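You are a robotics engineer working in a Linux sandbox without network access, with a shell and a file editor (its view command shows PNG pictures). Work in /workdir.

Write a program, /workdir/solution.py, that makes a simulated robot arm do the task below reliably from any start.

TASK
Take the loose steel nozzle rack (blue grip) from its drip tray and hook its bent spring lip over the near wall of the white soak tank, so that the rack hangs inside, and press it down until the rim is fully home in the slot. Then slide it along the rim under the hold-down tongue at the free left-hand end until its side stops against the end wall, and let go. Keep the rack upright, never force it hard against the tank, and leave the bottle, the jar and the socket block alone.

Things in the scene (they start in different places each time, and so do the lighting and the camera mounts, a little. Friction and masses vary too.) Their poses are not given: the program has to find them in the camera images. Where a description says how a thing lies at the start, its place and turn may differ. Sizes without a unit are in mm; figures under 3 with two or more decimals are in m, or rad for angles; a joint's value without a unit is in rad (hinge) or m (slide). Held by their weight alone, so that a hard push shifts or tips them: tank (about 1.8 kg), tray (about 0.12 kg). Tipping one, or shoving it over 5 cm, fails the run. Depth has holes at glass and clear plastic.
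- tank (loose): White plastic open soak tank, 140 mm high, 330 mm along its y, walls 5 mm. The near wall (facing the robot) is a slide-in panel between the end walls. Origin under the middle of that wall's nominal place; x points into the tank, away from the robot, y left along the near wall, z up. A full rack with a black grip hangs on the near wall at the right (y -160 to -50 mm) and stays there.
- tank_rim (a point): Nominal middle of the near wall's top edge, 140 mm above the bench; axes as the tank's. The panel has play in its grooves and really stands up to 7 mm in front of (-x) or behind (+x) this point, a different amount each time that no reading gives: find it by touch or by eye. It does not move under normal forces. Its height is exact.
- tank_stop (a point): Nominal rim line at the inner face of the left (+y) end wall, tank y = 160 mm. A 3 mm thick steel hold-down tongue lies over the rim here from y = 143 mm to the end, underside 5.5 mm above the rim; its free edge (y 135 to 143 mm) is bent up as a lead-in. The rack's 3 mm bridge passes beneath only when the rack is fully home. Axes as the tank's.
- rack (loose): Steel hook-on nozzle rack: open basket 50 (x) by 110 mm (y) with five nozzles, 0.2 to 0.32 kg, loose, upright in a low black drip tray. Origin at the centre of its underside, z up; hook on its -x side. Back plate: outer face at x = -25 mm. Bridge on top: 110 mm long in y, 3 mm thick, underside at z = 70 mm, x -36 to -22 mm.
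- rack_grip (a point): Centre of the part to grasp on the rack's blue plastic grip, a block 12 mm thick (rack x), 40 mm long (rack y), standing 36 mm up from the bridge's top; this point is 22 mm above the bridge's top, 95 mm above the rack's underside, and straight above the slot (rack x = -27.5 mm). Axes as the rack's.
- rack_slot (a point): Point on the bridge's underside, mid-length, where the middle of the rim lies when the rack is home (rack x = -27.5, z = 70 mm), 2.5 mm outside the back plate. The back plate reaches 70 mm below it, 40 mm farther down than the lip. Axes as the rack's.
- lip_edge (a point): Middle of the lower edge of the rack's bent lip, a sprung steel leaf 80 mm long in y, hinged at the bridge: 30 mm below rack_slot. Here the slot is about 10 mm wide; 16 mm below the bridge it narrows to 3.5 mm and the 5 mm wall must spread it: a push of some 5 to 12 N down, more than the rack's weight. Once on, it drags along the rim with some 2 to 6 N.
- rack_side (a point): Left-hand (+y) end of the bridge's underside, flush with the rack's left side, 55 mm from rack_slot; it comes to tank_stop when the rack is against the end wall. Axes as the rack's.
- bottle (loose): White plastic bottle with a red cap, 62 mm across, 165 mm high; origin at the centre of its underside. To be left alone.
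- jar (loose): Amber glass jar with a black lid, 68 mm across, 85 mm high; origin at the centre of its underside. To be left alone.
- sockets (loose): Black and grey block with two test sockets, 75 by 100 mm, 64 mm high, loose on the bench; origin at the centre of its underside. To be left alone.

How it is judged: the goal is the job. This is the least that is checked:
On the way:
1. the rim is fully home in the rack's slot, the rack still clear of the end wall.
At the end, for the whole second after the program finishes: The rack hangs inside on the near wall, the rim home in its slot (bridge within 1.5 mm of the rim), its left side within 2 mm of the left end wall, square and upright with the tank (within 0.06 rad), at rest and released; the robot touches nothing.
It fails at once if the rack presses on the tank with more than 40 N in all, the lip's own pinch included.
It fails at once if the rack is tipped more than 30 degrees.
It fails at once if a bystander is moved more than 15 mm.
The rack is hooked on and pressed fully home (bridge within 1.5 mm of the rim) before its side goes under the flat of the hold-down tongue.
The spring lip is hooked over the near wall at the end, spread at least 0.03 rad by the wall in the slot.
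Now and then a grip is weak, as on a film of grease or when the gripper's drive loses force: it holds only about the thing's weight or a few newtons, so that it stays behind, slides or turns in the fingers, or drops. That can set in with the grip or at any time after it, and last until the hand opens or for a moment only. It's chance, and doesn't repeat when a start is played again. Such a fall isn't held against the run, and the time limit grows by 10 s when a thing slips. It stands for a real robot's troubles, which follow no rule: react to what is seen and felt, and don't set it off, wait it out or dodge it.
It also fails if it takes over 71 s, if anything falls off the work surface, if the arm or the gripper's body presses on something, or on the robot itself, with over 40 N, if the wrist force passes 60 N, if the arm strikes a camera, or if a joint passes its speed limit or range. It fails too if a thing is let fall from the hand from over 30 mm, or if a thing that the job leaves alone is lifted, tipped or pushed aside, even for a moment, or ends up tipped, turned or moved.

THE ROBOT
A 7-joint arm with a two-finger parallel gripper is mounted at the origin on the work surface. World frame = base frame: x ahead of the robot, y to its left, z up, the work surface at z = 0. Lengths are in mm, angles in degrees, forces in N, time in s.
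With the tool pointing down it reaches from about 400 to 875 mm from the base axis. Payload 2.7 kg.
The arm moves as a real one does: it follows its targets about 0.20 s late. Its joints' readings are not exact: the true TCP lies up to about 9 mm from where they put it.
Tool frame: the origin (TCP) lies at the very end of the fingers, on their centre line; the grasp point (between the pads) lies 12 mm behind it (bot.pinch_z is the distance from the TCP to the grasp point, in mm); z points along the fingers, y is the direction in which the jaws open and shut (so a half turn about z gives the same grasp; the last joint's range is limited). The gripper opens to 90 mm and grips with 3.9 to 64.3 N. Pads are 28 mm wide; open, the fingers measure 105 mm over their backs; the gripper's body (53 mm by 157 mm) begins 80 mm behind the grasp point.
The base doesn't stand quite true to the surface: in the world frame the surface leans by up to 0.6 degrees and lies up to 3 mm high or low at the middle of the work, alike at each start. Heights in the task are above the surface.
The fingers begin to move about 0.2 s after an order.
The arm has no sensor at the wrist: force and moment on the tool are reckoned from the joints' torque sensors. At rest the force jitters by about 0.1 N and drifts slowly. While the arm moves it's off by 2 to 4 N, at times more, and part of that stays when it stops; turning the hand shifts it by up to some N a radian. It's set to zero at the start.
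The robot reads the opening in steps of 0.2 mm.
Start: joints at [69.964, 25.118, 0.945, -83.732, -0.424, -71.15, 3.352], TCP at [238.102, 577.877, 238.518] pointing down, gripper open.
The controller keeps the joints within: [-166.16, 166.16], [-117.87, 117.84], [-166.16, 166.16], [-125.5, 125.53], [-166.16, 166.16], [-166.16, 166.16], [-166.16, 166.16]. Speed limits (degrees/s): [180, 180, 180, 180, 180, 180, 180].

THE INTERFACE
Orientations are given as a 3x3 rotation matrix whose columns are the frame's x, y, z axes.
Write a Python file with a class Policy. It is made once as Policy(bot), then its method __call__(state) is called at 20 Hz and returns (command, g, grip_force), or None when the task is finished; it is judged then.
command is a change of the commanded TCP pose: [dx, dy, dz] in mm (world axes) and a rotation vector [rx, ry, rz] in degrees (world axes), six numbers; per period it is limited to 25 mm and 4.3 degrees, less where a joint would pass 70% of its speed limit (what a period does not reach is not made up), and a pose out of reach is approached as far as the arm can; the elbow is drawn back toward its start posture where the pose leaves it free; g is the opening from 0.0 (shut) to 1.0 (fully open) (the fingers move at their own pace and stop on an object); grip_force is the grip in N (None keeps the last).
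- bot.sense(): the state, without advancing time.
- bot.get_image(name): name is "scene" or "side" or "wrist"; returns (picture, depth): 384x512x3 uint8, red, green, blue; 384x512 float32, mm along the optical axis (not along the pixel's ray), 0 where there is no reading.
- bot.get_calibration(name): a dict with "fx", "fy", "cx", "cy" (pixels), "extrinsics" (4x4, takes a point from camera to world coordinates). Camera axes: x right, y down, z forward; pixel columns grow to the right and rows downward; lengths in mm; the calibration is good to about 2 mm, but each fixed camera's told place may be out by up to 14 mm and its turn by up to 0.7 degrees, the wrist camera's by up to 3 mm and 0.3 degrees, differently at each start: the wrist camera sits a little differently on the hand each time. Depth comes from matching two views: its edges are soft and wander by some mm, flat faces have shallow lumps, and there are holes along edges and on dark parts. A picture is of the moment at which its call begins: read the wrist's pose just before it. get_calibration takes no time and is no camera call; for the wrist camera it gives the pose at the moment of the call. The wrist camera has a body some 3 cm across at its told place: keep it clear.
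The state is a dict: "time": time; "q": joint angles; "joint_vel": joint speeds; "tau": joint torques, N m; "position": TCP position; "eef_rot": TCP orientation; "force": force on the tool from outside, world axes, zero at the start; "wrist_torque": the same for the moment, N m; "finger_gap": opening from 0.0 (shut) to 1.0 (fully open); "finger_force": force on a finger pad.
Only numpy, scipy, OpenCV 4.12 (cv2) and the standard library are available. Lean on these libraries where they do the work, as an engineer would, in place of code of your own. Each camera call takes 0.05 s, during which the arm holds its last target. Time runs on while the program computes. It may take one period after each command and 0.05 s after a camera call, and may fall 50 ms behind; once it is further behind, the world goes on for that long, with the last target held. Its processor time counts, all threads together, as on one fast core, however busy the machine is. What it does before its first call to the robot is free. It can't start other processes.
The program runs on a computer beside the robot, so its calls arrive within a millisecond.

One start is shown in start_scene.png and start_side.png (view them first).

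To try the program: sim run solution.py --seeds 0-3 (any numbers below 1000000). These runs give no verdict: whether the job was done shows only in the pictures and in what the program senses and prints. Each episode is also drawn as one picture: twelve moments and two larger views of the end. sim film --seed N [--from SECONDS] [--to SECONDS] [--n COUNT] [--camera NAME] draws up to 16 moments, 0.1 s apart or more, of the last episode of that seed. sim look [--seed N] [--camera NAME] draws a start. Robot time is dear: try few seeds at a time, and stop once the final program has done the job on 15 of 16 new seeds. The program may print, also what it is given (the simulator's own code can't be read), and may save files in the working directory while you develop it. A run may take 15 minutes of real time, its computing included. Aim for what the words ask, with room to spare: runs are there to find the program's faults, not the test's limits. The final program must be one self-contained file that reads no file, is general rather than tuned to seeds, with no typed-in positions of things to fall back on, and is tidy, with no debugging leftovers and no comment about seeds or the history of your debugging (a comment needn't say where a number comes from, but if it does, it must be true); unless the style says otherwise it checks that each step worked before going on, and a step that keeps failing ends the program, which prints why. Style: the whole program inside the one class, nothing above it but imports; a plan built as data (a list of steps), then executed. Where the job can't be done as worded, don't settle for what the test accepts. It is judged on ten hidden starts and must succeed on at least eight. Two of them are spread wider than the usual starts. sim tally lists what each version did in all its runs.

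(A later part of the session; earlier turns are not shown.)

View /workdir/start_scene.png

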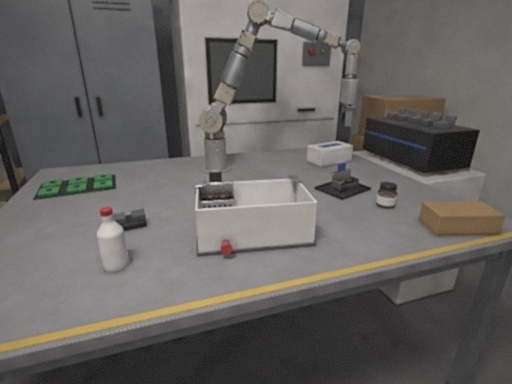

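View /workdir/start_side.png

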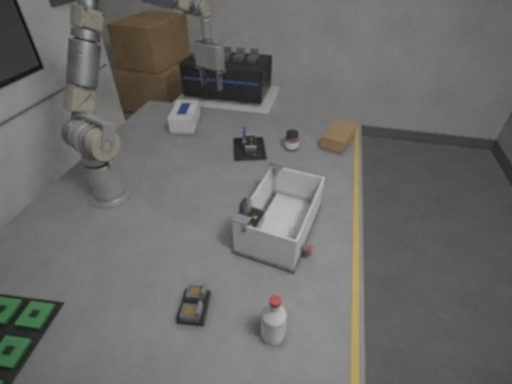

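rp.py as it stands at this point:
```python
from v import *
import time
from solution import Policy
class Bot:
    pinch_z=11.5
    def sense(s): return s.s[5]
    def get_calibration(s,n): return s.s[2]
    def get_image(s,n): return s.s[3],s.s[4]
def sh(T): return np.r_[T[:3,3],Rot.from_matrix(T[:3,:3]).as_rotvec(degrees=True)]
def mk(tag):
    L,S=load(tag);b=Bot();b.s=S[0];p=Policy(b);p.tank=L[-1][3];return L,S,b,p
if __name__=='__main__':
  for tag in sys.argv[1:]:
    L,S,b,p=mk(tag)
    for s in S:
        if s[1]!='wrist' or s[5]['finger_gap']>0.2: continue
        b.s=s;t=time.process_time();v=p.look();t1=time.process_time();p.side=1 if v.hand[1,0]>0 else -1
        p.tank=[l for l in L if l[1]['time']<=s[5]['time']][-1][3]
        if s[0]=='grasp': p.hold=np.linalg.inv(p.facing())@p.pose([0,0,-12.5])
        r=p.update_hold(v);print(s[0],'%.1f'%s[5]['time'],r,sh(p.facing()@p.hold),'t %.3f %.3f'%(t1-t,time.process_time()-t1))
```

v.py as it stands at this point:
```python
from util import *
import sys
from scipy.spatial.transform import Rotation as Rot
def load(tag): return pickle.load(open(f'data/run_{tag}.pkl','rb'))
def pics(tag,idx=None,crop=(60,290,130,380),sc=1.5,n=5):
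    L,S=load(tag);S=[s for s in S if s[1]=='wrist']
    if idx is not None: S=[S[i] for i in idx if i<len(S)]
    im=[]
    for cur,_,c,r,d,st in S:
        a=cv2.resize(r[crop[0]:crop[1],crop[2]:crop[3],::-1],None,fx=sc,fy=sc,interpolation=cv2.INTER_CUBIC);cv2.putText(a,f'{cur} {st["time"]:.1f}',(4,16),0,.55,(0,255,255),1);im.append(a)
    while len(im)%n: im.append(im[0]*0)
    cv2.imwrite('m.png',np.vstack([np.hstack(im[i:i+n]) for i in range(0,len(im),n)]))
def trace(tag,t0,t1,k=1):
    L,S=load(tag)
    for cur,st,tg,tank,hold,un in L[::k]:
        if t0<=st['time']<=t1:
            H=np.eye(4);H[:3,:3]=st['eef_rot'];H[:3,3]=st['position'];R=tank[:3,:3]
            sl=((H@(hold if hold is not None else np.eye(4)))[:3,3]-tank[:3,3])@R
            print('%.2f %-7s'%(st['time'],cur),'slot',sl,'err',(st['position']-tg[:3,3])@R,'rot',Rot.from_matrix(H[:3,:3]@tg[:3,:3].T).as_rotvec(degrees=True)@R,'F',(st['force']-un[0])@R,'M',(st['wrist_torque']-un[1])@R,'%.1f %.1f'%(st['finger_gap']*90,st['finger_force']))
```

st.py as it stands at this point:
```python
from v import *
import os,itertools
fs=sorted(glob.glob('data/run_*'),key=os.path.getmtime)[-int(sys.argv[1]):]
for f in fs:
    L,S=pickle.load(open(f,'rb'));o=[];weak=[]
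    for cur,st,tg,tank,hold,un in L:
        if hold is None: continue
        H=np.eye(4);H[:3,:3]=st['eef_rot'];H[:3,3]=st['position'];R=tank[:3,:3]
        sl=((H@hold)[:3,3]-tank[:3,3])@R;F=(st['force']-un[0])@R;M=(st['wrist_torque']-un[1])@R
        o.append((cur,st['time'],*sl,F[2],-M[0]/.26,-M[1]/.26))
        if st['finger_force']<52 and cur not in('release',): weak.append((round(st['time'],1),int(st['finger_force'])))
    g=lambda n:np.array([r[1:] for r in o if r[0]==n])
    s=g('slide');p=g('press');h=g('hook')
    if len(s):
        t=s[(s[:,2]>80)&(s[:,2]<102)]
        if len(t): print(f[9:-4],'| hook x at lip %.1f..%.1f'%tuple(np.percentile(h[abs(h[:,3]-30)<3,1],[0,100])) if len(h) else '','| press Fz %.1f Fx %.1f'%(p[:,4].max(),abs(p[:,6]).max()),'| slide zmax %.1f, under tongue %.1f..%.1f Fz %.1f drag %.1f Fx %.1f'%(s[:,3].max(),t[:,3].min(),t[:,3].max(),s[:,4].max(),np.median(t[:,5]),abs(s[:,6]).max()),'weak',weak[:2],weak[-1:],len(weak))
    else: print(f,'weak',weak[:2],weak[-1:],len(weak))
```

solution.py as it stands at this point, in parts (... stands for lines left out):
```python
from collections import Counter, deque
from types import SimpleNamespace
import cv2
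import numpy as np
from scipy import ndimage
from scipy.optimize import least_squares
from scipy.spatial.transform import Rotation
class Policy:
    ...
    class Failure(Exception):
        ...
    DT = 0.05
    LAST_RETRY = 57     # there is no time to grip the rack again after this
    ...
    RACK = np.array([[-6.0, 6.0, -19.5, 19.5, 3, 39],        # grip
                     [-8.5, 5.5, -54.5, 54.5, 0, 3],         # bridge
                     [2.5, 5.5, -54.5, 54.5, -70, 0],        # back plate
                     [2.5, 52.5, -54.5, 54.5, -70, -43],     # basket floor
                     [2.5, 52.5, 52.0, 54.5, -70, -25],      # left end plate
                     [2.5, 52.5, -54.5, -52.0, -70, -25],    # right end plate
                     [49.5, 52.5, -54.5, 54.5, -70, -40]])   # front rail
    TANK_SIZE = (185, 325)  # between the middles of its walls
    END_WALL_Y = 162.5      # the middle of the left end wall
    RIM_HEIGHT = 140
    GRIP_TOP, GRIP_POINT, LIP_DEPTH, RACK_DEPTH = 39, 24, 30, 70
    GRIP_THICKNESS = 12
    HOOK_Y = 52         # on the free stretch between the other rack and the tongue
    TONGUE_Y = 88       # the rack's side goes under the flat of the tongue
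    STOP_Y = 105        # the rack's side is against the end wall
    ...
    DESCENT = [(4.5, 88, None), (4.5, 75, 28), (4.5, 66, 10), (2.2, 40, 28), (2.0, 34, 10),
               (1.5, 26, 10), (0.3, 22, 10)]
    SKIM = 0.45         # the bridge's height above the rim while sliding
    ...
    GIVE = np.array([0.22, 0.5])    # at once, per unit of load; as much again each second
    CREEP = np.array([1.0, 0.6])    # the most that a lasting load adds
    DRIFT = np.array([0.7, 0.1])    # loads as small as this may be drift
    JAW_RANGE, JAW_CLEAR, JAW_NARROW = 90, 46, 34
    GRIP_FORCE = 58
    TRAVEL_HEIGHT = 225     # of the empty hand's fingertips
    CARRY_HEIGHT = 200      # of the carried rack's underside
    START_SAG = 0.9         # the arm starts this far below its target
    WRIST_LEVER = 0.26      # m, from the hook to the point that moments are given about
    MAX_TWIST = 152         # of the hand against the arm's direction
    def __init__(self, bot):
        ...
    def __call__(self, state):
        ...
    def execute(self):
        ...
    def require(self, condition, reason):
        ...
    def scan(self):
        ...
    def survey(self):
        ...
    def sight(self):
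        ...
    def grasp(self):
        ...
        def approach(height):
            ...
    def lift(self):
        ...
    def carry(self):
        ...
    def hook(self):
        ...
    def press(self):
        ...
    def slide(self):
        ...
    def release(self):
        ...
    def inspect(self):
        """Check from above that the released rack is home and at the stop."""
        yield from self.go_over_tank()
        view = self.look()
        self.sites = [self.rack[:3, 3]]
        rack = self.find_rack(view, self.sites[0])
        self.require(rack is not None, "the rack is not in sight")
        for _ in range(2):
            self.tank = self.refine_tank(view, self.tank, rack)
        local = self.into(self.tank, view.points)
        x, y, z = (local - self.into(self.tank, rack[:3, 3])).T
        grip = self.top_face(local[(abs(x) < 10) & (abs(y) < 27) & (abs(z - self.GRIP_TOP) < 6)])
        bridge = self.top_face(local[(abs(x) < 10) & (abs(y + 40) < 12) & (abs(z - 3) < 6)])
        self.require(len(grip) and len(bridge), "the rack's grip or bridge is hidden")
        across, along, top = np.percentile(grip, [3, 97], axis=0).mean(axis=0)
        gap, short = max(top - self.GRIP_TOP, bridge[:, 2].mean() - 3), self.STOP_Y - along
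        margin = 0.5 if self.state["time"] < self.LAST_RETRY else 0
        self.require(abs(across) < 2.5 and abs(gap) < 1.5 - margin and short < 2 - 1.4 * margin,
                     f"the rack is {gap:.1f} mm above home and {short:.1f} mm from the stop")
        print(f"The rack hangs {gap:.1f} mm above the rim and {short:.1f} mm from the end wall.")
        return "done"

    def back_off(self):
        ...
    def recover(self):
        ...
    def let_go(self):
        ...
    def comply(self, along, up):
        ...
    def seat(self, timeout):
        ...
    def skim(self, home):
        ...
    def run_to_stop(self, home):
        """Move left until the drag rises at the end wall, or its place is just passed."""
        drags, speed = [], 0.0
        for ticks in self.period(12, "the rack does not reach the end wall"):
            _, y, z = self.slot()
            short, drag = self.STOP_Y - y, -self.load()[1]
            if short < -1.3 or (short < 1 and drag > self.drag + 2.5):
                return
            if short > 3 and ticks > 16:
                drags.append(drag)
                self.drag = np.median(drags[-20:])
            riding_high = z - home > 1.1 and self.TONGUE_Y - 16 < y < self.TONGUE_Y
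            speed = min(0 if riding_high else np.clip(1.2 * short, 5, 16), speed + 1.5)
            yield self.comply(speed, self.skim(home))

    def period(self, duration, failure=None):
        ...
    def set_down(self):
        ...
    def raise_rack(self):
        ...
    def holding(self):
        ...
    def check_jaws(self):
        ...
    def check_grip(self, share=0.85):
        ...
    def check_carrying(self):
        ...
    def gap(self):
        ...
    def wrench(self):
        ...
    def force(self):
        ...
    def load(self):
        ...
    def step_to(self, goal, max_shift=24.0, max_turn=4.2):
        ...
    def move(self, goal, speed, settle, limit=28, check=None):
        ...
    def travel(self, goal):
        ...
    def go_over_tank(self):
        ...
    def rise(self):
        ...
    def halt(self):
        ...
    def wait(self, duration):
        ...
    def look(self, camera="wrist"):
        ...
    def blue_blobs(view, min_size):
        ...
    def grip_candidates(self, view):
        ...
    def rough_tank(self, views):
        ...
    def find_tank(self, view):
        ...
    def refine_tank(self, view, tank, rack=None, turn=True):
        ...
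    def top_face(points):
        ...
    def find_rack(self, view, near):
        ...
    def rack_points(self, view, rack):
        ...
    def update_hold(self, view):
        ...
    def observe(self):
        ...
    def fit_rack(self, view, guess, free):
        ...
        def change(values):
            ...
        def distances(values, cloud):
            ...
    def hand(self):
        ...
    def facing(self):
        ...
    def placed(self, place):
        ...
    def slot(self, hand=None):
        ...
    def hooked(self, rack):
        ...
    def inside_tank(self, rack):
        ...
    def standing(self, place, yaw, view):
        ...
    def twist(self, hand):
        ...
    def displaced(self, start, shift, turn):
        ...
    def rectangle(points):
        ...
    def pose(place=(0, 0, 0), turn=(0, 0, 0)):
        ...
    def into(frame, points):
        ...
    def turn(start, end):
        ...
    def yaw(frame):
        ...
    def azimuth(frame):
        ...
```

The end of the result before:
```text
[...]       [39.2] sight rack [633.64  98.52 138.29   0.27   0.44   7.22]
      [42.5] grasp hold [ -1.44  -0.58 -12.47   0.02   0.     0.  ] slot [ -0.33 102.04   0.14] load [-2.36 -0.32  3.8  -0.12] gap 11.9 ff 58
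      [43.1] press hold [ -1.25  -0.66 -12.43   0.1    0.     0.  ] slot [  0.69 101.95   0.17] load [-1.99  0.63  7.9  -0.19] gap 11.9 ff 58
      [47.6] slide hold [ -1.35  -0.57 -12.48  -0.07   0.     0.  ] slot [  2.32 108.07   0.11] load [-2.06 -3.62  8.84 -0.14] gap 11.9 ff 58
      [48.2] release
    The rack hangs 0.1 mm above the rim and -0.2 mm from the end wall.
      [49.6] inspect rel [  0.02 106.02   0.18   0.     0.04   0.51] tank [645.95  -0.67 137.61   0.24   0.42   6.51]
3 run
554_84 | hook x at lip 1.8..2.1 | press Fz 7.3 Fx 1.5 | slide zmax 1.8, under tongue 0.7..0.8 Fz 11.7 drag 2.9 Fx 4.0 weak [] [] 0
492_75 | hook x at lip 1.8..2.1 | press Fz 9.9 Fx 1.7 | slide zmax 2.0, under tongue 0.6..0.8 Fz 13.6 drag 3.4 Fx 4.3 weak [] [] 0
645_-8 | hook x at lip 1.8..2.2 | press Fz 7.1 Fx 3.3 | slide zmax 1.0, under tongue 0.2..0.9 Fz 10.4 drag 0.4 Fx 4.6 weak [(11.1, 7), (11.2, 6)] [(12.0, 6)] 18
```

```bash
cd /workdir && cat > t9.py <<'EOF'
from rp import *
import os
for f in sorted(glob.glob('data/run_*'),key=os.path.getmtime):
    L,S,b,p=mk(f[9:-4]) if pickle.load(open(f,'rb'))[1] else (None,[],None,None)
    for s in S:
        if s[0]!='inspect': continue
        b.s=s;prev=[l for l in L if l[1]['time']<s[5]['time']-0.01]
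        p.tank=T0=prev[-1][3];Ts=[l for l in L if l[0]=='grasp'][0][3]
        last=[l for l in prev if l[4] is not None][-1]
        H=np.eye(4);H[:3,:3]=last[1]['eef_rot'];H[:3,3]=last[1]['position'];r0=H@last[4]
        v=p.look();p.side=1 if v.hand[1,0]>0 else -1
        rack=p.find_rack(v,r0[:3,3])
        for _ in range(2): p.tank=p.refine_tank(v,p.tank,rack)
        local=p.into(p.tank,v.points);x,y,z=(local-p.into(p.tank,rack[:3,3])).T
        grip=p.top_face(local[(abs(x)<10)&(abs(y)<27)&(abs(z-39)<6)])
        br=p.top_face(local[(abs(x) < 10) & (abs(y + 40) < 12) & (abs(z - 3) < 6)])
        a=np.percentile(grip,[3,97],axis=0)
        print(f[9:-4].ljust(8),p.side,'grip short %.1f len %.1f'%(105-a.mean(0)[1],a[1,1]-a[0,1]),'fit short %.1f'%(105-p.into(p.tank,rack[:3,3])[1]),'hand y in survey frame %.1f'%p.into(Ts,r0[:3,3])[1],'tank moved %.1f'%p.into(Ts,p.tank[:3,3])[1],'gap %.1f %.1f'%(a.mean(0)[2]-39,br[:,2].mean()-3))
EOF
python3 t9.py; python3 -c "
from v import *
L,S=load('492_75')
t=[l[1]['time'] for l in L if l[0]=='slide'];print(t[0],t[-1])
trace('492_75',t[0]-0.2,t[-1],3)
"
```

```text
495_26   1 grip short -0.6 len 35.2 fit short -1.0 hand y in survey frame 108.8 tank moved 3.2 gap -0.2 0.1
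576_-80  -1 grip short 3.1 len 35.1 fit short 2.8 hand y in survey frame 108.9 tank moved 3.0 gap -0.1 0.1
576_-80  -1 grip short 0.7 len 34.9 fit short -0.2 hand y in survey frame 111.9 tank moved 7.3 gap 0.0 0.1
480_-65  1 grip short -0.7 len 35.2 fit short -0.8 hand y in survey frame 109.1 tank moved 3.2 gap -0.1 0.3
520_-34  -1 grip short -0.3 len 34.8 fit short -1.0 hand y in survey frame 108.7 tank moved 3.5 gap -0.0 0.4
504_12   1 grip short 0.1 len 35.2 fit short 0.3 hand y in survey frame 108.4 tank moved 3.5 gap 0.4 0.4
487_111  -1 grip short -0.1 len 35.2 fit short -0.5 hand y in survey frame 108.6 tank moved 3.6 gap -0.1 0.3
570_38   -1 grip short 0.4 len 34.7 fit short -0.3 hand y in survey frame 107.0 tank moved 2.4 gap 0.1 0.5
546_-25  1 grip short -0.1 len 34.7 fit short 0.1 hand y in survey frame 107.6 tank moved 2.9 gap 0.1 0.2
468_-25  -1 grip short 0.6 len 35.2 fit short -0.4 hand y in survey frame 107.9 tank moved 3.6 gap -0.1 0.2
535_-75  1 grip short 4.1 len 35.8 fit short 4.2 hand y in survey frame 109.1 tank moved 8.3 gap 0.1 0.2
535_-75  1 grip short -0.8 len 34.7 fit short 0.0 hand y in survey frame 115.5 tank moved 10.2 gap 0.1 0.2
570_-59  -1 grip short -0.4 len 35.1 fit short -0.9 hand y in survey frame 107.3 tank moved 2.0 gap -0.1 0.2
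564_-13  -1 grip short -0.1 len 34.9 fit short -0.9 hand y in survey frame 107.1 tank moved 2.1 gap 0.0 0.3
592_103  1 grip short -0.5 len 35.3 fit short -0.6 hand y in survey frame 107.0 tank moved 1.7 gap -0.0 0.3
546_-70  1 grip short -0.6 len 35.3 fit short -0.3 hand y in survey frame 109.1 tank moved 3.9 gap 0.1 0.3
550_-25  1 grip short -0.9 len 34.7 fit short -0.6 hand y in survey frame 107.2 tank moved 1.9 gap 0.0 0.2
554_84   -1 grip short 0.7 len 34.6 fit short 0.1 hand y in survey frame 107.2 tank moved 2.3 gap -0.1 0.1
492_75   -1 grip short 1.1 len 34.5 fit short 0.5 hand y in survey frame 107.3 tank moved 3.4 gap 0.1 0.4
645_-8   -1 grip short 4.0 len 35.4 fit short 2.9 hand y in survey frame 107.5 tank moved 5.5 gap -0.1 0.1
645_-8   -1 grip short -0.2 len 34.9 fit short -1.0 hand y in survey frame 113.6 tank moved 7.6 gap -0.2 0.1
23.5917 29.9417
23.49 press   slot [ 0.49 52.52  0.34] err [0.35 0.4  0.86] rot [-0.1  -0.   -0.01] F [-0.25 -0.88  8.86] M [0.15 0.17 0.09] 11.9 58.0
23.69 slide   slot [ 0.51 52.4   0.21] err [ 0.58  0.36 -0.52] rot [-0.09 -0.02 -0.01] F [-1.2  -1.15 13.6 ] M [0.19 0.41 0.09] 11.9 58.0
23.84 slide   slot [ 0.52 52.38  0.2 ] err [ 0.55  0.34 -2.62] rot [-0.1  -0.02 -0.02] F [-0.63 -1.26 12.76] M [0.21 0.31 0.1 ] 11.9 58.0
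23.99 slide   slot [ 0.51 52.38  0.21] err [ 0.44  0.35 -4.72] rot [-0.1  -0.03 -0.01] F [-0.09 -1.02 11.91] M [0.27 0.2  0.09] 11.9 58.0
24.14 slide   slot [ 0.49 52.36  0.21] err [ 0.2   0.33 -6.81] rot [-0.11 -0.02 -0.02] F [ 1.68 -0.39 10.05] M [ 0.47 -0.22  0.12] 11.9 58.0
24.29 slide   slot [-0.45 51.94  0.35] err [-1.68 -0.08 -2.29] rot [-0.2   0.16 -0.04] F [4.54 0.07 0.18] M [ 0.71 -1.    0.24] 11.9 58.1
24.44 slide   slot [-1.48 51.44  0.67] err [-2.39 -0.56 -0.55] rot [-0.3   0.36  0.03] F [ 3.43 -0.54 -0.25] M [ 0.39 -0.53  0.13] 11.9 58.1
24.59 slide   slot [-1.48 51.42  0.66] err [-2.39 -0.65 -0.06] rot [-0.3   0.36  0.08] F [ 3.42 -0.57 -0.24] M [ 0.38 -0.53  0.1 ] 11.9 58.1
24.74 slide   slot [-1.33 51.47  0.65] err [-1.96 -1.28 -0.07] rot [-0.29  0.33  0.08] F [ 1.62 -1.99  1.94] M [0.06 0.01 0.09] 11.9 58.0
24.89 slide   slot [-1.09 51.47  0.65] err [-1.07 -2.65 -1.11] rot [-0.22  0.3  -0.06] F [-1.16 -2.03  5.21] M [-0.01  0.74  0.15] 11.9 58.0
25.04 slide   slot [-0.52 52.71  0.89] err [-0.58 -3.44  0.44] rot [-0.16  0.18 -0.01] F [-0.55 -2.57  1.57] M [-0.24  0.51 -0.09] 11.9 58.0
25.19 slide   slot [-0.23 54.43  1.45] err [-0.12 -4.13  1.82] rot [-0.11  0.08 -0.07] F [-1.78 -3.63  2.18] M [-0.49  0.71 -0.09] 11.9 58.0
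25.34 slide   slot [ 0.26 56.73  1.84] err [ 0.57 -4.25  2.8 ] rot [-0.02 -0.09 -0.13] F [-3.22 -2.42  2.64] M [-0.4   0.79 -0.12] 11.9 58.0
25.49 slide   slot [ 0.34 58.96  1.44] err [ 0.83 -4.42  1.65] rot [-0.01 -0.13 -0.17] F [-2.78 -2.18  3.57] M [-0.39  0.91 -0.17] 11.9 58.0
25.64 slide   slot [ 0.38 61.03  0.44] err [ 0.84 -4.74 -0.27] rot [-0.04 -0.09 -0.19] F [-2.43 -2.39  2.54] M [-0.45  0.88 -0.17] 11.9 58.0
25.79 slide   slot [ 1.1  63.34  0.61] err [ 1.5  -4.84 -0.11] rot [-0.01 -0.16 -0.26] F [-2.11 -2.03  0.35] M [-0.55  0.67 -0.24] 11.9 58.0
25.94 slide   slot [ 1.36 66.93  0.76] err [ 1.71 -3.67  0.1 ] rot [ 0.07 -0.21 -0.2 ] F [-0.95 -3.84  0.96] M [-0.59  0.6  -0.25] 11.9 58.0
26.09 slide   slot [ 1.31 69.54  0.94] err [ 1.22 -3.44  0.57] rot [ 0.02 -0.18 -0.08] F [ 1.   -4.32 -0.11] M [-0.81  0.09 -0.35] 11.9 58.0
26.24 slide   slot [ 1.3  71.75  0.86] err [ 1.07 -3.63  0.37] rot [-0.03 -0.14 -0.01] F [ 1.91 -4.26  1.07] M [-0.8  -0.04 -0.42] 11.9 58.0
26.39 slide   slot [ 1.26 74.14  0.74] err [ 0.88 -3.63  0.06] rot [-0.07 -0.11 -0.02] F [ 2.76 -4.7   0.76] M [-0.86 -0.23 -0.43] 11.9 58.0
26.54 slide   slot [ 1.23 76.52  0.8 ] err [ 0.68 -3.64  0.2 ] rot [-0.08 -0.09  0.  ] F [ 3.41 -5.14  0.69] M [-0.89 -0.38 -0.44] 11.9 58.0
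26.69 slide   slot [ 1.22 78.99  0.82] err [ 0.57 -3.57  0.25] rot [-0.09 -0.07  0.  ] F [ 3.2  -5.21  1.16] M [-0.9  -0.43 -0.39] 11.9 58.0
26.84 slide   slot [ 1.2  81.43  0.75] err [ 0.41 -3.54  0.09] rot [-0.1  -0.05  0.  ] F [ 3.88 -5.76  1.12] M [-0.92 -0.54 -0.37] 11.9 58.0
26.99 slide   slot [ 0.92 83.9   0.66] err [ 0.15 -3.47 -0.05] rot [-0.1  -0.    0.02] F [ 3.24 -5.46  0.28] M [-0.95 -0.49 -0.4 ] 11.9 58.0
27.14 slide   slot [ 0.88 86.44  0.68] err [ 0.04 -3.33 -0.04] rot [-0.09  0.01  0.03] F [ 3.21 -5.23  0.26] M [-0.95 -0.53 -0.38] 11.9 58.0
27.29 slide   slot [ 0.87 88.9   0.68] err [ 0.04 -3.26 -0.04] rot [-0.09  0.01  0.01] F [ 2.34 -5.02  0.84] M [-0.9  -0.49 -0.3 ] 11.9 58.0
27.44 slide   slot [ 0.86 91.34  0.68] err [-0.02 -3.22 -0.03] rot [-0.08  0.02  0.01] F [ 2.85 -5.2   0.95] M [-0.89 -0.48 -0.31] 11.9 58.0
27.59 slide   slot [ 0.87 93.59  0.67] err [-0.02 -3.16 -0.05] rot [-0.11  0.02  0.05] F [ 2.49 -4.66 -0.09] M [-0.93 -0.47 -0.36] 11.9 58.0
27.74 slide   slot [ 0.87 95.93  0.67] err [ 0.02 -2.6  -0.04] rot [-0.1   0.02  0.01] F [ 2.2  -5.06  0.33] M [-0.87 -0.37 -0.3 ] 11.9 58.0
27.89 slide   slot [ 0.87 97.91  0.67] err [ 0.   -2.01 -0.04] rot [-0.1   0.02  0.03] F [ 2.11 -5.08  0.69] M [-0.84 -0.34 -0.29] 11.9 58.0
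28.04 slide   slot [ 0.89 99.49  0.68] err [ 0.06 -1.51 -0.04] rot [-0.1   0.02  0.01] F [ 2.   -5.45  1.28] M [-0.79 -0.24 -0.25] 11.9 58.0
28.19 slide   slot [  0.87 100.74   0.67] err [ 0.07 -1.1  -0.04] rot [-0.1   0.02  0.  ] F [ 1.47 -5.46  1.19] M [-0.79 -0.23 -0.21] 11.9 58.0
28.34 slide   slot [  0.88 101.7    0.68] err [ 0.1  -0.88 -0.04] rot [-0.1   0.02 -0.  ] F [ 1.05 -5.54  1.12] M [-0.79 -0.24 -0.2 ] 11.9 58.0
28.49 slide   slot [  0.88 102.52   0.7 ] err [ 0.11 -0.82 -0.02] rot [-0.1   0.01  0.01] F [ 0.97 -4.89  1.2 ] M [-0.77 -0.2  -0.2 ] 11.9 58.0
28.64 slide   slot [  0.88 103.3    0.71] err [ 0.16 -0.79 -0.01] rot [-0.1   0.01 -0.  ] F [ 0.55 -5.27  1.65] M [-0.76 -0.16 -0.16] 11.9 58.0
28.79 slide   slot [  0.89 104.05   0.72] err [ 0.15 -0.79  0.01] rot [-0.1   0.01 -0.  ] F [ 0.86 -5.36  1.28] M [-0.77 -0.17 -0.18] 11.9 58.0
28.94 slide   slot [  0.88 104.8    0.72] err [ 0.15 -0.78  0.01] rot [-0.1   0.01 -0.  ] F [ 0.92 -5.31  1.62] M [-0.76 -0.16 -0.16] 11.9 58.0
29.09 slide   slot [  0.88 105.55   0.71] err [ 0.15 -0.79 -0.01] rot [-0.1   0.01  0.01] F [ 0.74 -5.1   1.3 ] M [-0.76 -0.18 -0.18] 11.9 58.0
29.24 slide   slot [  1.37 106.13   0.54] err [ 0.16 -0.54  0.12] rot [-0.1   0.01  0.01] F [ 0.57 -4.79  1.21] M [-0.78 -0.17 -0.17] 11.9 58.0
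29.44 slide   slot [  1.38 106.92   0.51] err [0.15 0.25 0.45] rot [-0.1   0.    0.03] F [ 0.9  -4.57  1.68] M [-0.77 -0.16 -0.21] 11.9 58.0
29.59 slide   slot [  1.35 107.14   0.43] err [0.12 0.46 0.74] rot [-0.1   0.01  0.03] F [ 1.   -4.41  2.55] M [-0.74 -0.2  -0.2 ] 11.9 58.0
29.74 slide   slot [  1.36 107.25   0.31] err [0.03 0.58 0.97] rot [-0.11  0.01  0.04] F [ 1.47 -4.1   3.35] M [-0.63 -0.29 -0.2 ] 11.9 58.0
29.89 slide   slot [  1.35 107.33   0.15] err [-0.05  0.66  1.17] rot [-0.11  0.02  0.05] F [ 1.31 -4.43  5.61] M [-0.59 -0.3  -0.2 ] 11.9 58.0
```

```bash
cd /workdir && python3 st.py 18 | cut -c1-150
```

```text
520_-34 | hook x at lip 1.8..2.1 | press Fz 10.6 Fx 2.2 | slide zmax 1.7, under tongue 0.6..0.8 Fz 13.8 drag 3.8 Fx 5.8 weak [] [] 0
504_12 | hook x at lip 1.8..2.1 | press Fz 9.0 Fx 5.0 | slide zmax 2.1, under tongue 0.5..1.1 Fz 13.5 drag 4.8 Fx 4.6 weak [] [] 0
487_111 | hook x at lip 1.7..2.1 | press Fz 11.1 Fx 1.8 | slide zmax 1.0, under tongue 0.9..1.0 Fz 15.4 drag 3.6 Fx 4.5 weak [(11.0, 36), (11.1, 24)] 
570_38 | hook x at lip 1.8..2.1 | press Fz 8.3 Fx 1.2 | slide zmax 1.1, under tongue 0.6..0.7 Fz 12.9 drag 4.1 Fx 4.5 weak [] [] 0
546_-25 | hook x at lip 1.8..2.1 | press Fz 7.6 Fx 4.7 | slide zmax 1.1, under tongue 0.1..0.4 Fz 10.0 drag 3.2 Fx 4.4 weak [] [] 0
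468_-25 | hook x at lip 1.7..2.1 | press Fz 7.0 Fx 1.5 | slide zmax 0.6, under tongue 0.4..0.6 Fz 8.4 drag 2.3 Fx 3.5 weak [(9.8, 47), (9.9, 46)] [(11
535_-75 | hook x at lip 1.8..2.1 | press Fz 8.0 Fx 4.4 | slide zmax 1.1, under tongue 0.0..1.1 Fz 13.0 drag 0.8 Fx 6.2 weak [] [] 0
570_-59 | hook x at lip 1.7..2.1 | press Fz 9.0 Fx 3.5 | slide zmax 1.2, under tongue 0.5..0.8 Fz 13.3 drag 3.7 Fx 3.8 weak [(9.9, 38), (10.0, 38)] [(
564_-13 | hook x at lip 1.7..2.1 | press Fz 9.3 Fx 2.3 | slide zmax 0.9, under tongue 0.5..0.6 Fz 12.9 drag 3.4 Fx 5.2 weak [(12.7, 3), (12.8, 3)] [(1
data/run_583_-34.pkl weak [(13.2, 0), (13.3, 0)] [(13.8, 0)] 12
592_103 | hook x at lip 1.9..2.2 | press Fz 7.4 Fx 3.4 | slide zmax 0.9, under tongue 0.1..0.7 Fz 12.3 drag 2.8 Fx 4.3 weak [(14.8, 0), (14.8, 0)] [(1
data/run_581_-72.pkl weak [(11.6, 0), (11.7, 0)] [(12.2, 0)] 12
data/run_597_-34.pkl weak [(13.8, 0), (13.9, 0)] [(14.4, 0)] 12
546_-70 | hook x at lip 1.8..2.1 | press Fz 4.9 Fx 5.3 | slide zmax 1.3, under tongue 0.4..1.2 Fz 12.0 drag -0.1 Fx 5.5 weak [(26.6, 1), (26.6, 0)] [(
550_-25 | hook x at lip 1.8..2.2 | press Fz 9.2 Fx 2.8 | slide zmax 1.2, under tongue 0.4..0.7 Fz 12.1 drag 4.3 Fx 4.5 weak [] [] 0
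554_84 | hook x at lip 1.8..2.1 | press Fz 7.3 Fx 1.5 | slide zmax 1.8, under tongue 0.7..0.8 Fz 11.7 drag 2.9 Fx 4.0 weak [] [] 0
492_75 | hook x at lip 1.8..2.1 | press Fz 9.9 Fx 1.7 | slide zmax 2.0, under tongue 0.6..0.8 Fz 13.6 drag 3.4 Fx 4.3 weak [] [] 0
645_-8 | hook x at lip 1.8..2.2 | press Fz 7.1 Fx 3.3 | slide zmax 1.0, under tongue 0.2..0.9 Fz 10.4 drag 0.4 Fx 4.6 weak [(11.1, 7), (11.2, 6)] [(12
```

```bash
cd /workdir && cat > p4.py <<'EOF'
exec(open('ed.py').read())
rep('''        x, y, z = (local - self.into(self.tank, rack[:3, 3])).T
''','''        slot = self.into(self.tank, rack[:3, 3])
        x, y, z = (local - slot).T
''')
rep('''        gap, short = max(top - self.GRIP_TOP, bridge[:, 2].mean() - 3), self.STOP_Y - along
        margin = 0.5 if self.state["time"] < self.LAST_RETRY else 0
        self.require(abs(across) < 2.5 and abs(gap) < 1.5 - margin and short < 2 - 1.4 * margin,
''','''        gap = max(top - self.GRIP_TOP, bridge[:, 2].mean() - 3)
        short = self.STOP_Y - (along + slot[1]) / 2
        max_gap, max_short = (1.0, 1.0) if self.state["time"] < self.LAST_RETRY else (1.5, 2.0)
        self.require(abs(across) < 2.5 and abs(gap) < max_gap and short < max_short,
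''')
rep('short < -1.3 or','short < -1.8 or')
save()
EOF
python3 p4.py; awk 'length>100' solution.py; grep -n -i -E 'seed|debug|todo' solution.py; sim run solution.py --seeds 200-207 | grep -v -E 'drawn|printed'
```

```text
seed 200: ran (31.57 s, 0.82 s of it while the program computed)
  peaks (forces smoothed over 0.04 s; joint_speed as a share of its limit): {'wrist_N': 7.77, 'joint_speed': 0.26}
    The rack hangs 0.2 mm above the rim and 0.4 mm from the end wall.
seed 201: ran (33.87 s, 0.72 s of it while the program computed)
  peaks (forces smoothed over 0.04 s; joint_speed as a share of its limit): {'wrist_N': 11.86, 'joint_speed': 0.28}
    The rack hangs 0.3 mm above the rim and -0.1 mm from the end wall.
seed 202: ran (43.45 s, 0.55 s of it while the program computed)
  peaks (forces smoothed over 0.04 s; joint_speed as a share of its limit): {'wrist_N': 11.44, 'joint_speed': 0.34}
    10.1 s: lift failed: the grip has gone weak
    14.9 s: lift failed: the grip has gone weak
    The rack hangs 0.2 mm above the rim and -0.7 mm from the end wall.
seed 203: ran (31.86 s, 0.51 s of it while the program computed)
  peaks (forces smoothed over 0.04 s; joint_speed as a share of its limit): {'wrist_N': 11.67, 'joint_speed': 0.26}
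    The rack hangs 0.4 mm above the rim and -0.1 mm from the end wall.
seed 204: ran (32.88 s, 0.48 s of it while the program computed)
  peaks (forces smoothed over 0.04 s; joint_speed as a share of its limit): {'wrist_N': 9.54, 'joint_speed': 0.26}
    The rack hangs 0.0 mm above the rim and -1.3 mm from the end wall.
seed 205: ran (32.21 s, 0.81 s of it while the program computed)
  peaks (forces smoothed over 0.04 s; joint_speed as a share of its limit): {'wrist_N': 8.41, 'joint_speed': 0.25}
    The rack hangs 0.5 mm above the rim and -0.9 mm from the end wall.
seed 206: ran (53.33 s, 0.78 s of it while the program computed)
  peaks (forces smoothed over 0.04 s; joint_speed as a share of its limit): {'wrist_N': 11.8, 'joint_speed': 0.28}
    10.3 s: lift failed: the grip has gone weak
    36.4 s: inspect failed: the rack is 0.2 mm above home and 2.2 mm from the stop
    40.8 s: press failed: the grip has gone weak
    The rack hangs 0.1 mm above the rim and -0.6 mm from the end wall.
seed 207: ran (32.73 s, 0.53 s of it while the program computed)
  peaks (forces smoothed over 0.04 s; joint_speed as a share of its limit): {'wrist_N': 9.61, 'joint_speed': 0.27}
    The rack hangs 0.2 mm above the rim and -1.0 mm from the end wall.
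8 run
```

```bash
cd /workdir && sim run solution.py --seeds 208-215 | tee b2.log | grep -v -E 'printed'
```

```text
seed 208: ran (41.44 s, 0.49 s of it while the program computed)
  peaks (forces smoothed over 0.04 s; joint_speed as a share of its limit): {'wrist_N': 9.24, 'joint_speed': 0.33}
    9.3 s: lift failed: the grip has gone weak
    13.9 s: lift failed: the grip has gone weak
    The rack hangs 0.2 mm above the rim and -0.7 mm from the end wall.
seed 209: ran (31.15 s, 0.85 s of it while the program computed)
  peaks (forces smoothed over 0.04 s; joint_speed as a share of its limit): {'wrist_N': 10.01, 'joint_speed': 0.24}
    The rack hangs 0.4 mm above the rim and -0.6 mm from the end wall.
seed 210: ran (32.66 s, 0.71 s of it while the program computed)
  peaks (forces smoothed over 0.04 s; joint_speed as a share of its limit): {'wrist_N': 11.35, 'joint_speed': 0.36}
    The rack hangs 0.2 mm above the rim and -0.1 mm from the end wall.
seed 211: ran (32.96 s, 0.56 s of it while the program computed)
  peaks (forces smoothed over 0.04 s; joint_speed as a share of its limit): {'wrist_N': 9.41, 'joint_speed': 0.32}
    The rack hangs 0.2 mm above the rim and -0.9 mm from the end wall.
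seed 212: ran (32.17 s, 0.47 s of it while the program computed)
  peaks (forces smoothed over 0.04 s; joint_speed as a share of its limit): {'wrist_N': 8.99, 'joint_speed': 0.25}
    The rack hangs 0.3 mm above the rim and -0.6 mm from the end wall.
seed 213: ran (30.95 s, 0.4 s of it while the program computed)
  peaks (forces smoothed over 0.04 s; joint_speed as a share of its limit): {'wrist_N': 9.47, 'joint_speed': 0.28}
    The rack hangs 0.0 mm above the rim and -1.3 mm from the end wall.
seed 214: ran (33.32 s, 0.72 s of it while the program computed)
  peaks (forces smoothed over 0.04 s; joint_speed as a share of its limit): {'wrist_N': 10.37, 'joint_speed': 0.31}
    The rack hangs 0.5 mm above the rim and -0.4 mm from the end wall.
seed 215: ran (42.63 s, 0.63 s of it while the program computed)
  peaks (forces smoothed over 0.04 s; joint_speed as a share of its limit): {'wrist_N': 16.36, 'joint_speed': 0.24}
    31.3 s: inspect failed: the rack is 0.2 mm above home and 2.3 mm from the stop
    The rack hangs 0.2 mm above the rim and 0.7 mm from the end wall.
seed 208 drawn, picture: /workdir/pics/film_72_208.png
seed 209 drawn, picture: /workdir/pics/film_72_209.png
seed 210 drawn, picture: /workdir/pics/film_72_210.png
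seed 211 drawn, picture: /workdir/pics/film_72_211.png
seed 212 drawn, picture: /workdir/pics/film_72_212.png
seed 213 drawn, picture: /workdir/pics/film_72_213.png
seed 214 drawn, picture: /workdir/pics/film_72_214.png
seed 215 drawn, picture: /workdir/pics/film_72_215.png
8 run
```

View /workdir/pics/film_72_215.png

```bash
cd /workdir && sim tally; ls pics | grep -E '_(20[0-9]|21[0-5])\.png'; python3 -c "
import cv2;print(cv2.imread('pics/film_72_215.png').shape)"
```

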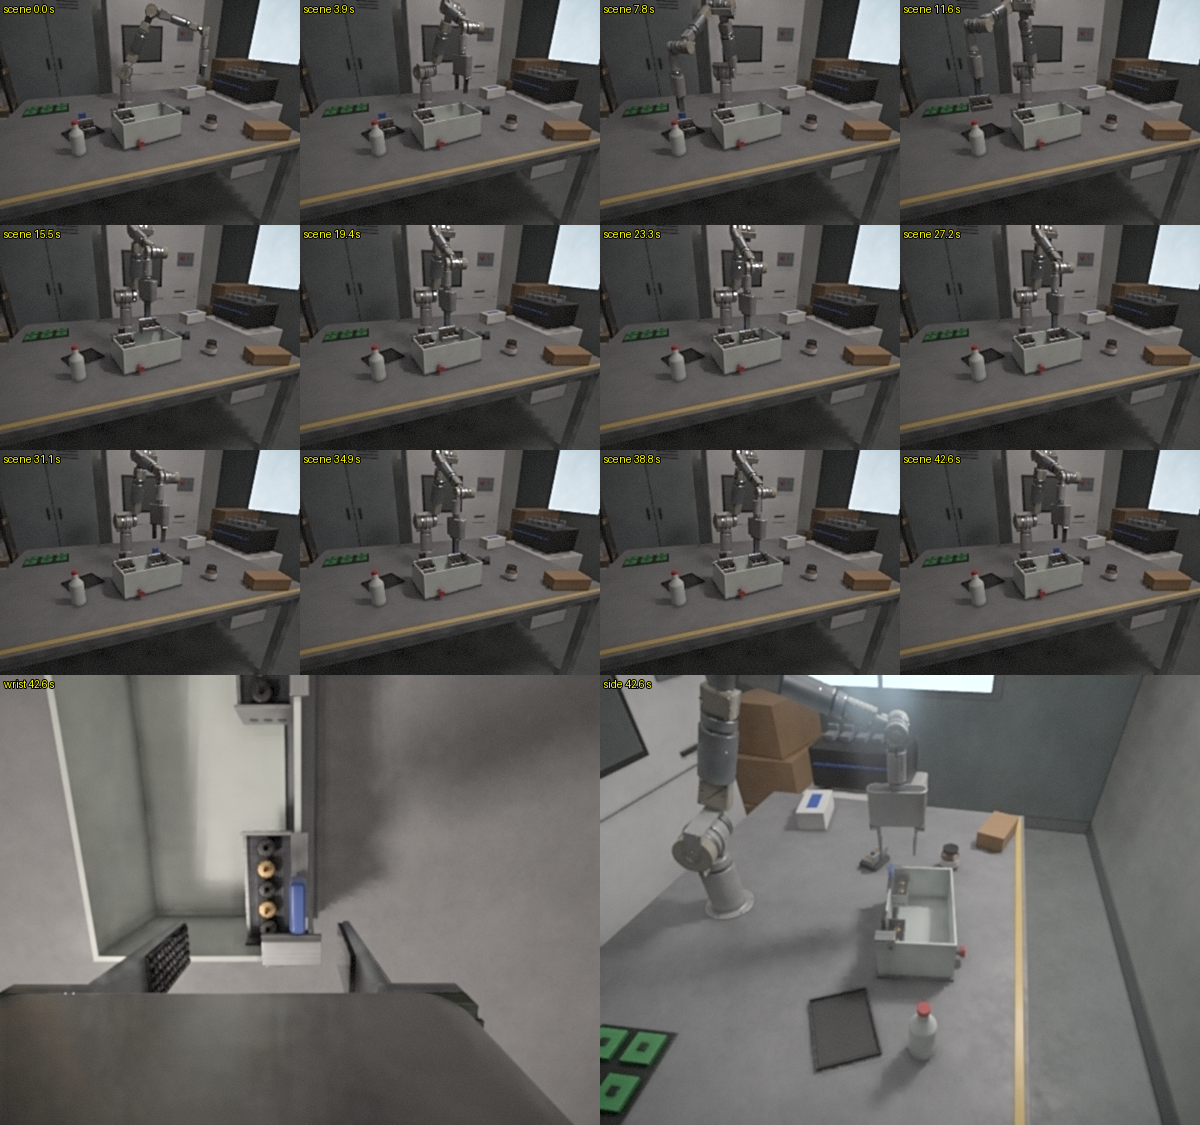

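```text
versions 1-3: 12 runs
version 4, dev.py: 2 runs, on seeds 2-3; peak wrist force 21 N, highest fall 0 mm, largest shift of a thing to be left alone 0 mm
version 5, dev.py: 2 runs, on seeds 2-3; peak wrist force 18 N, highest fall 0 mm, largest shift of a thing to be left alone 0 mm
version 6, dev.py: 2 runs, on seeds 2-3; peak wrist force 14 N, highest fall 0 mm, largest shift of a thing to be left alone 0 mm
version 7, dev.py: 4 runs, on seeds 4-7; peak wrist force 17 N, highest fall 0 mm, largest shift of a thing to be left alone 1 mm
version 8, dev.py: 8 runs, on seeds 10-17; peak wrist force 19 N, highest fall 0 mm, largest shift of a thing to be left alone 1 mm
version 9, dev.py: 4 runs, on seeds 10-12,14; peak wrist force 14 N, highest fall 0 mm, largest shift of a thing to be left alone 0 mm
version 10, dev.py: 4 runs, on seeds 10-12,14; peak wrist force 19 N, highest fall 131 mm, largest shift of a thing to be left alone 4 mm
version 11, dev.py: 4 runs, on seeds 10,12,16-17; peak wrist force 15 N, highest fall 59 mm, largest shift of a thing to be left alone 1 mm
version 12, solution.py: 8 runs, on seeds 100-107; peak wrist force 20 N, highest fall 0 mm, largest shift of a thing to be left alone 0 mm
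version 13, dev.py: 3 runs, on seeds 104-105,107; peak wrist force 22 N, highest fall 0 mm, largest shift of a thing to be left alone 0 mm
version 14, dev.py: 3 runs, on seeds 104-105,107; peak wrist force 22 N, highest fall 0 mm, largest shift of a thing to be left alone 0 mm
version 15, solution.py as it stands: 16 runs, on seeds 200-215; peak wrist force 16 N, highest fall 0 mm, largest shift of a thing to be left alone 1 mm
film_64_200.png
film_64_201.png
film_64_202.png
film_64_203.png
film_64_204.png
film_64_205.png
film_64_206.png
film_64_207.png
film_72_208.png
film_72_209.png
film_72_210.png
film_72_211.png
film_72_212.png
film_72_213.png
film_72_214.png
film_72_215.png
(1125, 1200, 3)
```

```bash
cd /workdir && python3 -c "
import cv2,glob,numpy as np
im=[]
for s in range(200,216):
    a=cv2.imread(glob.glob(f'pics/film_*_{s}.png')[0])[675:1025,100:500].copy();cv2.putText(a,str(s),(5,25),0,.8,(0,255,255),2);im.append(a)
cv2.imwrite('m.png',np.vstack([np.hstack(im[i:i+4]) for i in range(0,16,4)]))"; python3 -m pyflakes solution.py 2>&1 | head; head -10 solution.py
```

View /workdir/m.png

```text
from collections import Counter, deque
from types import SimpleNamespace

import cv2
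import numpy as np
from scipy import ndimage
from scipy.optimize import least_squares
from scipy.spatial.transform import Rotation
```

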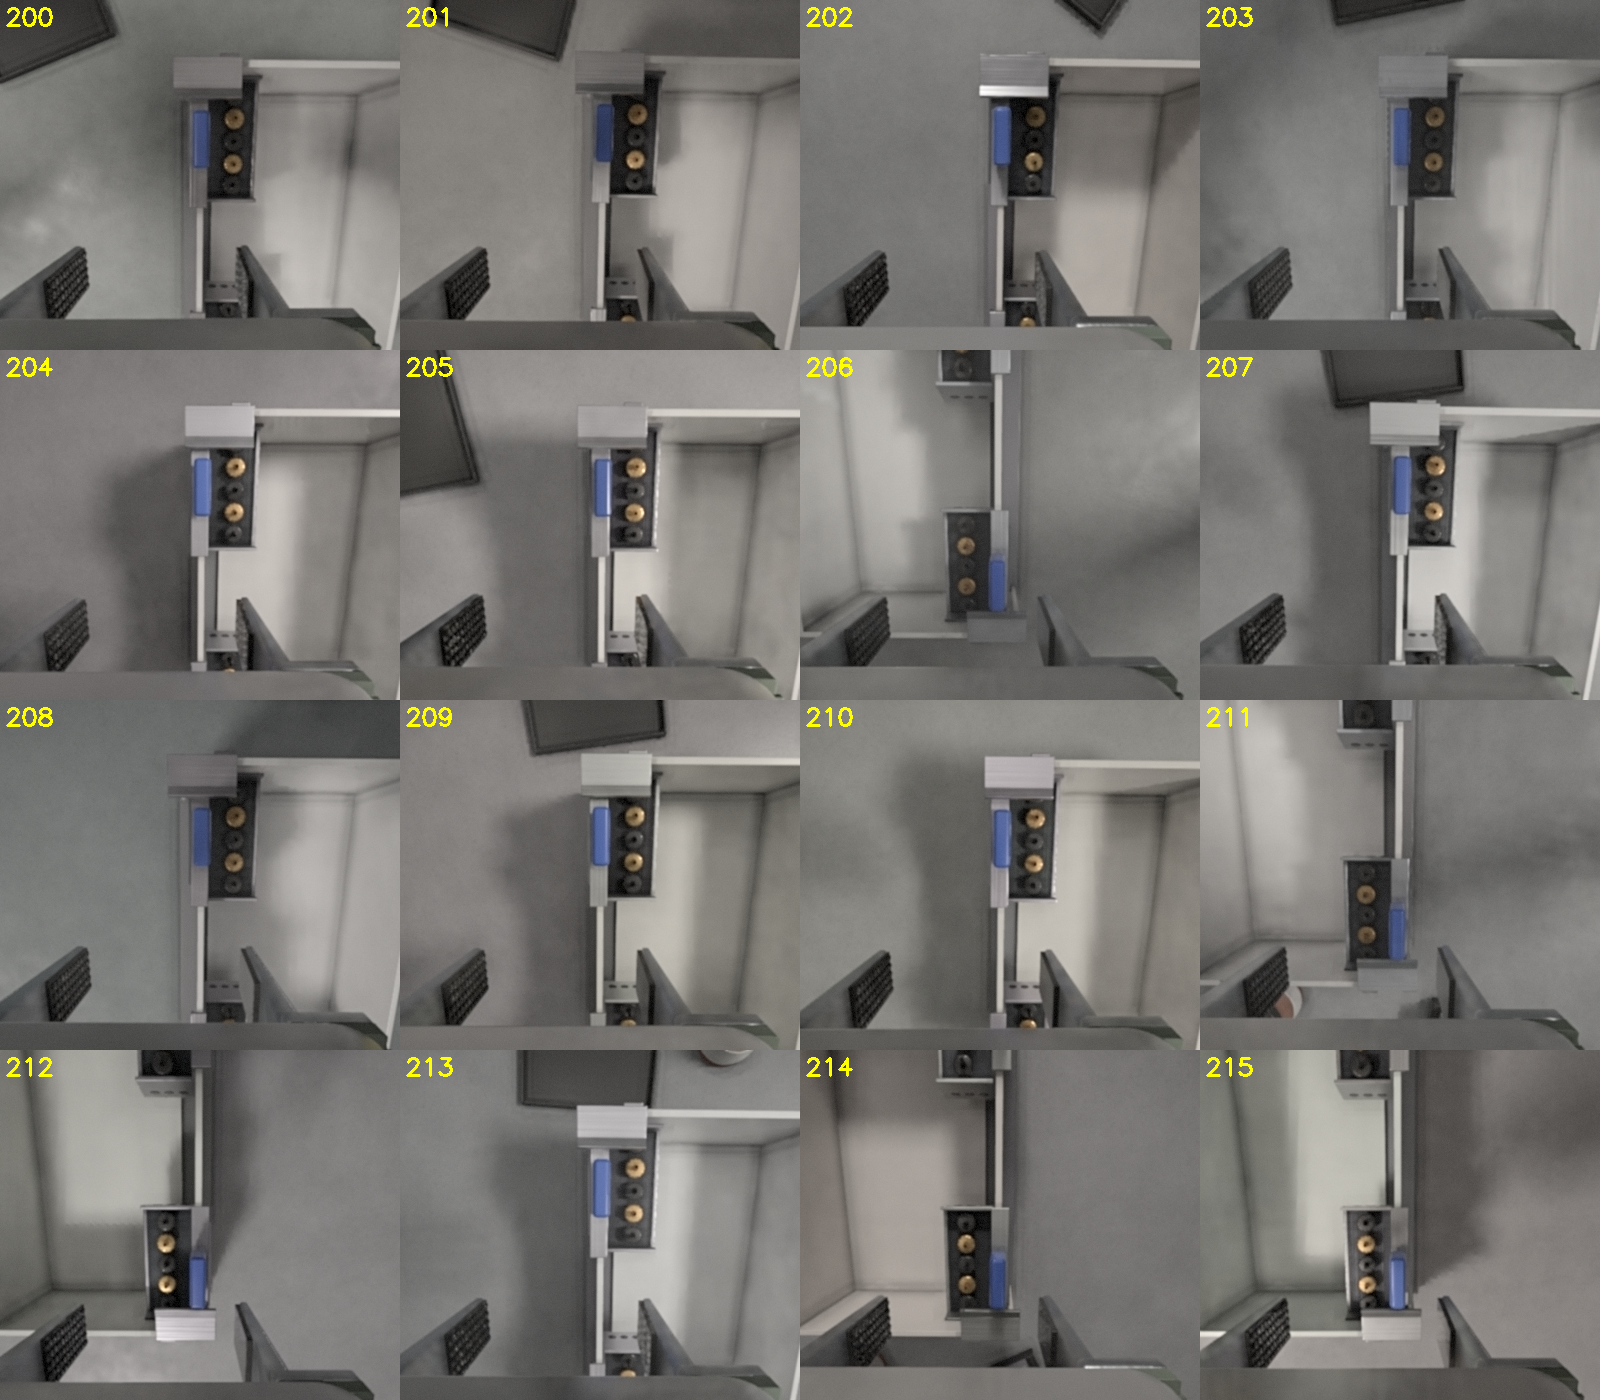

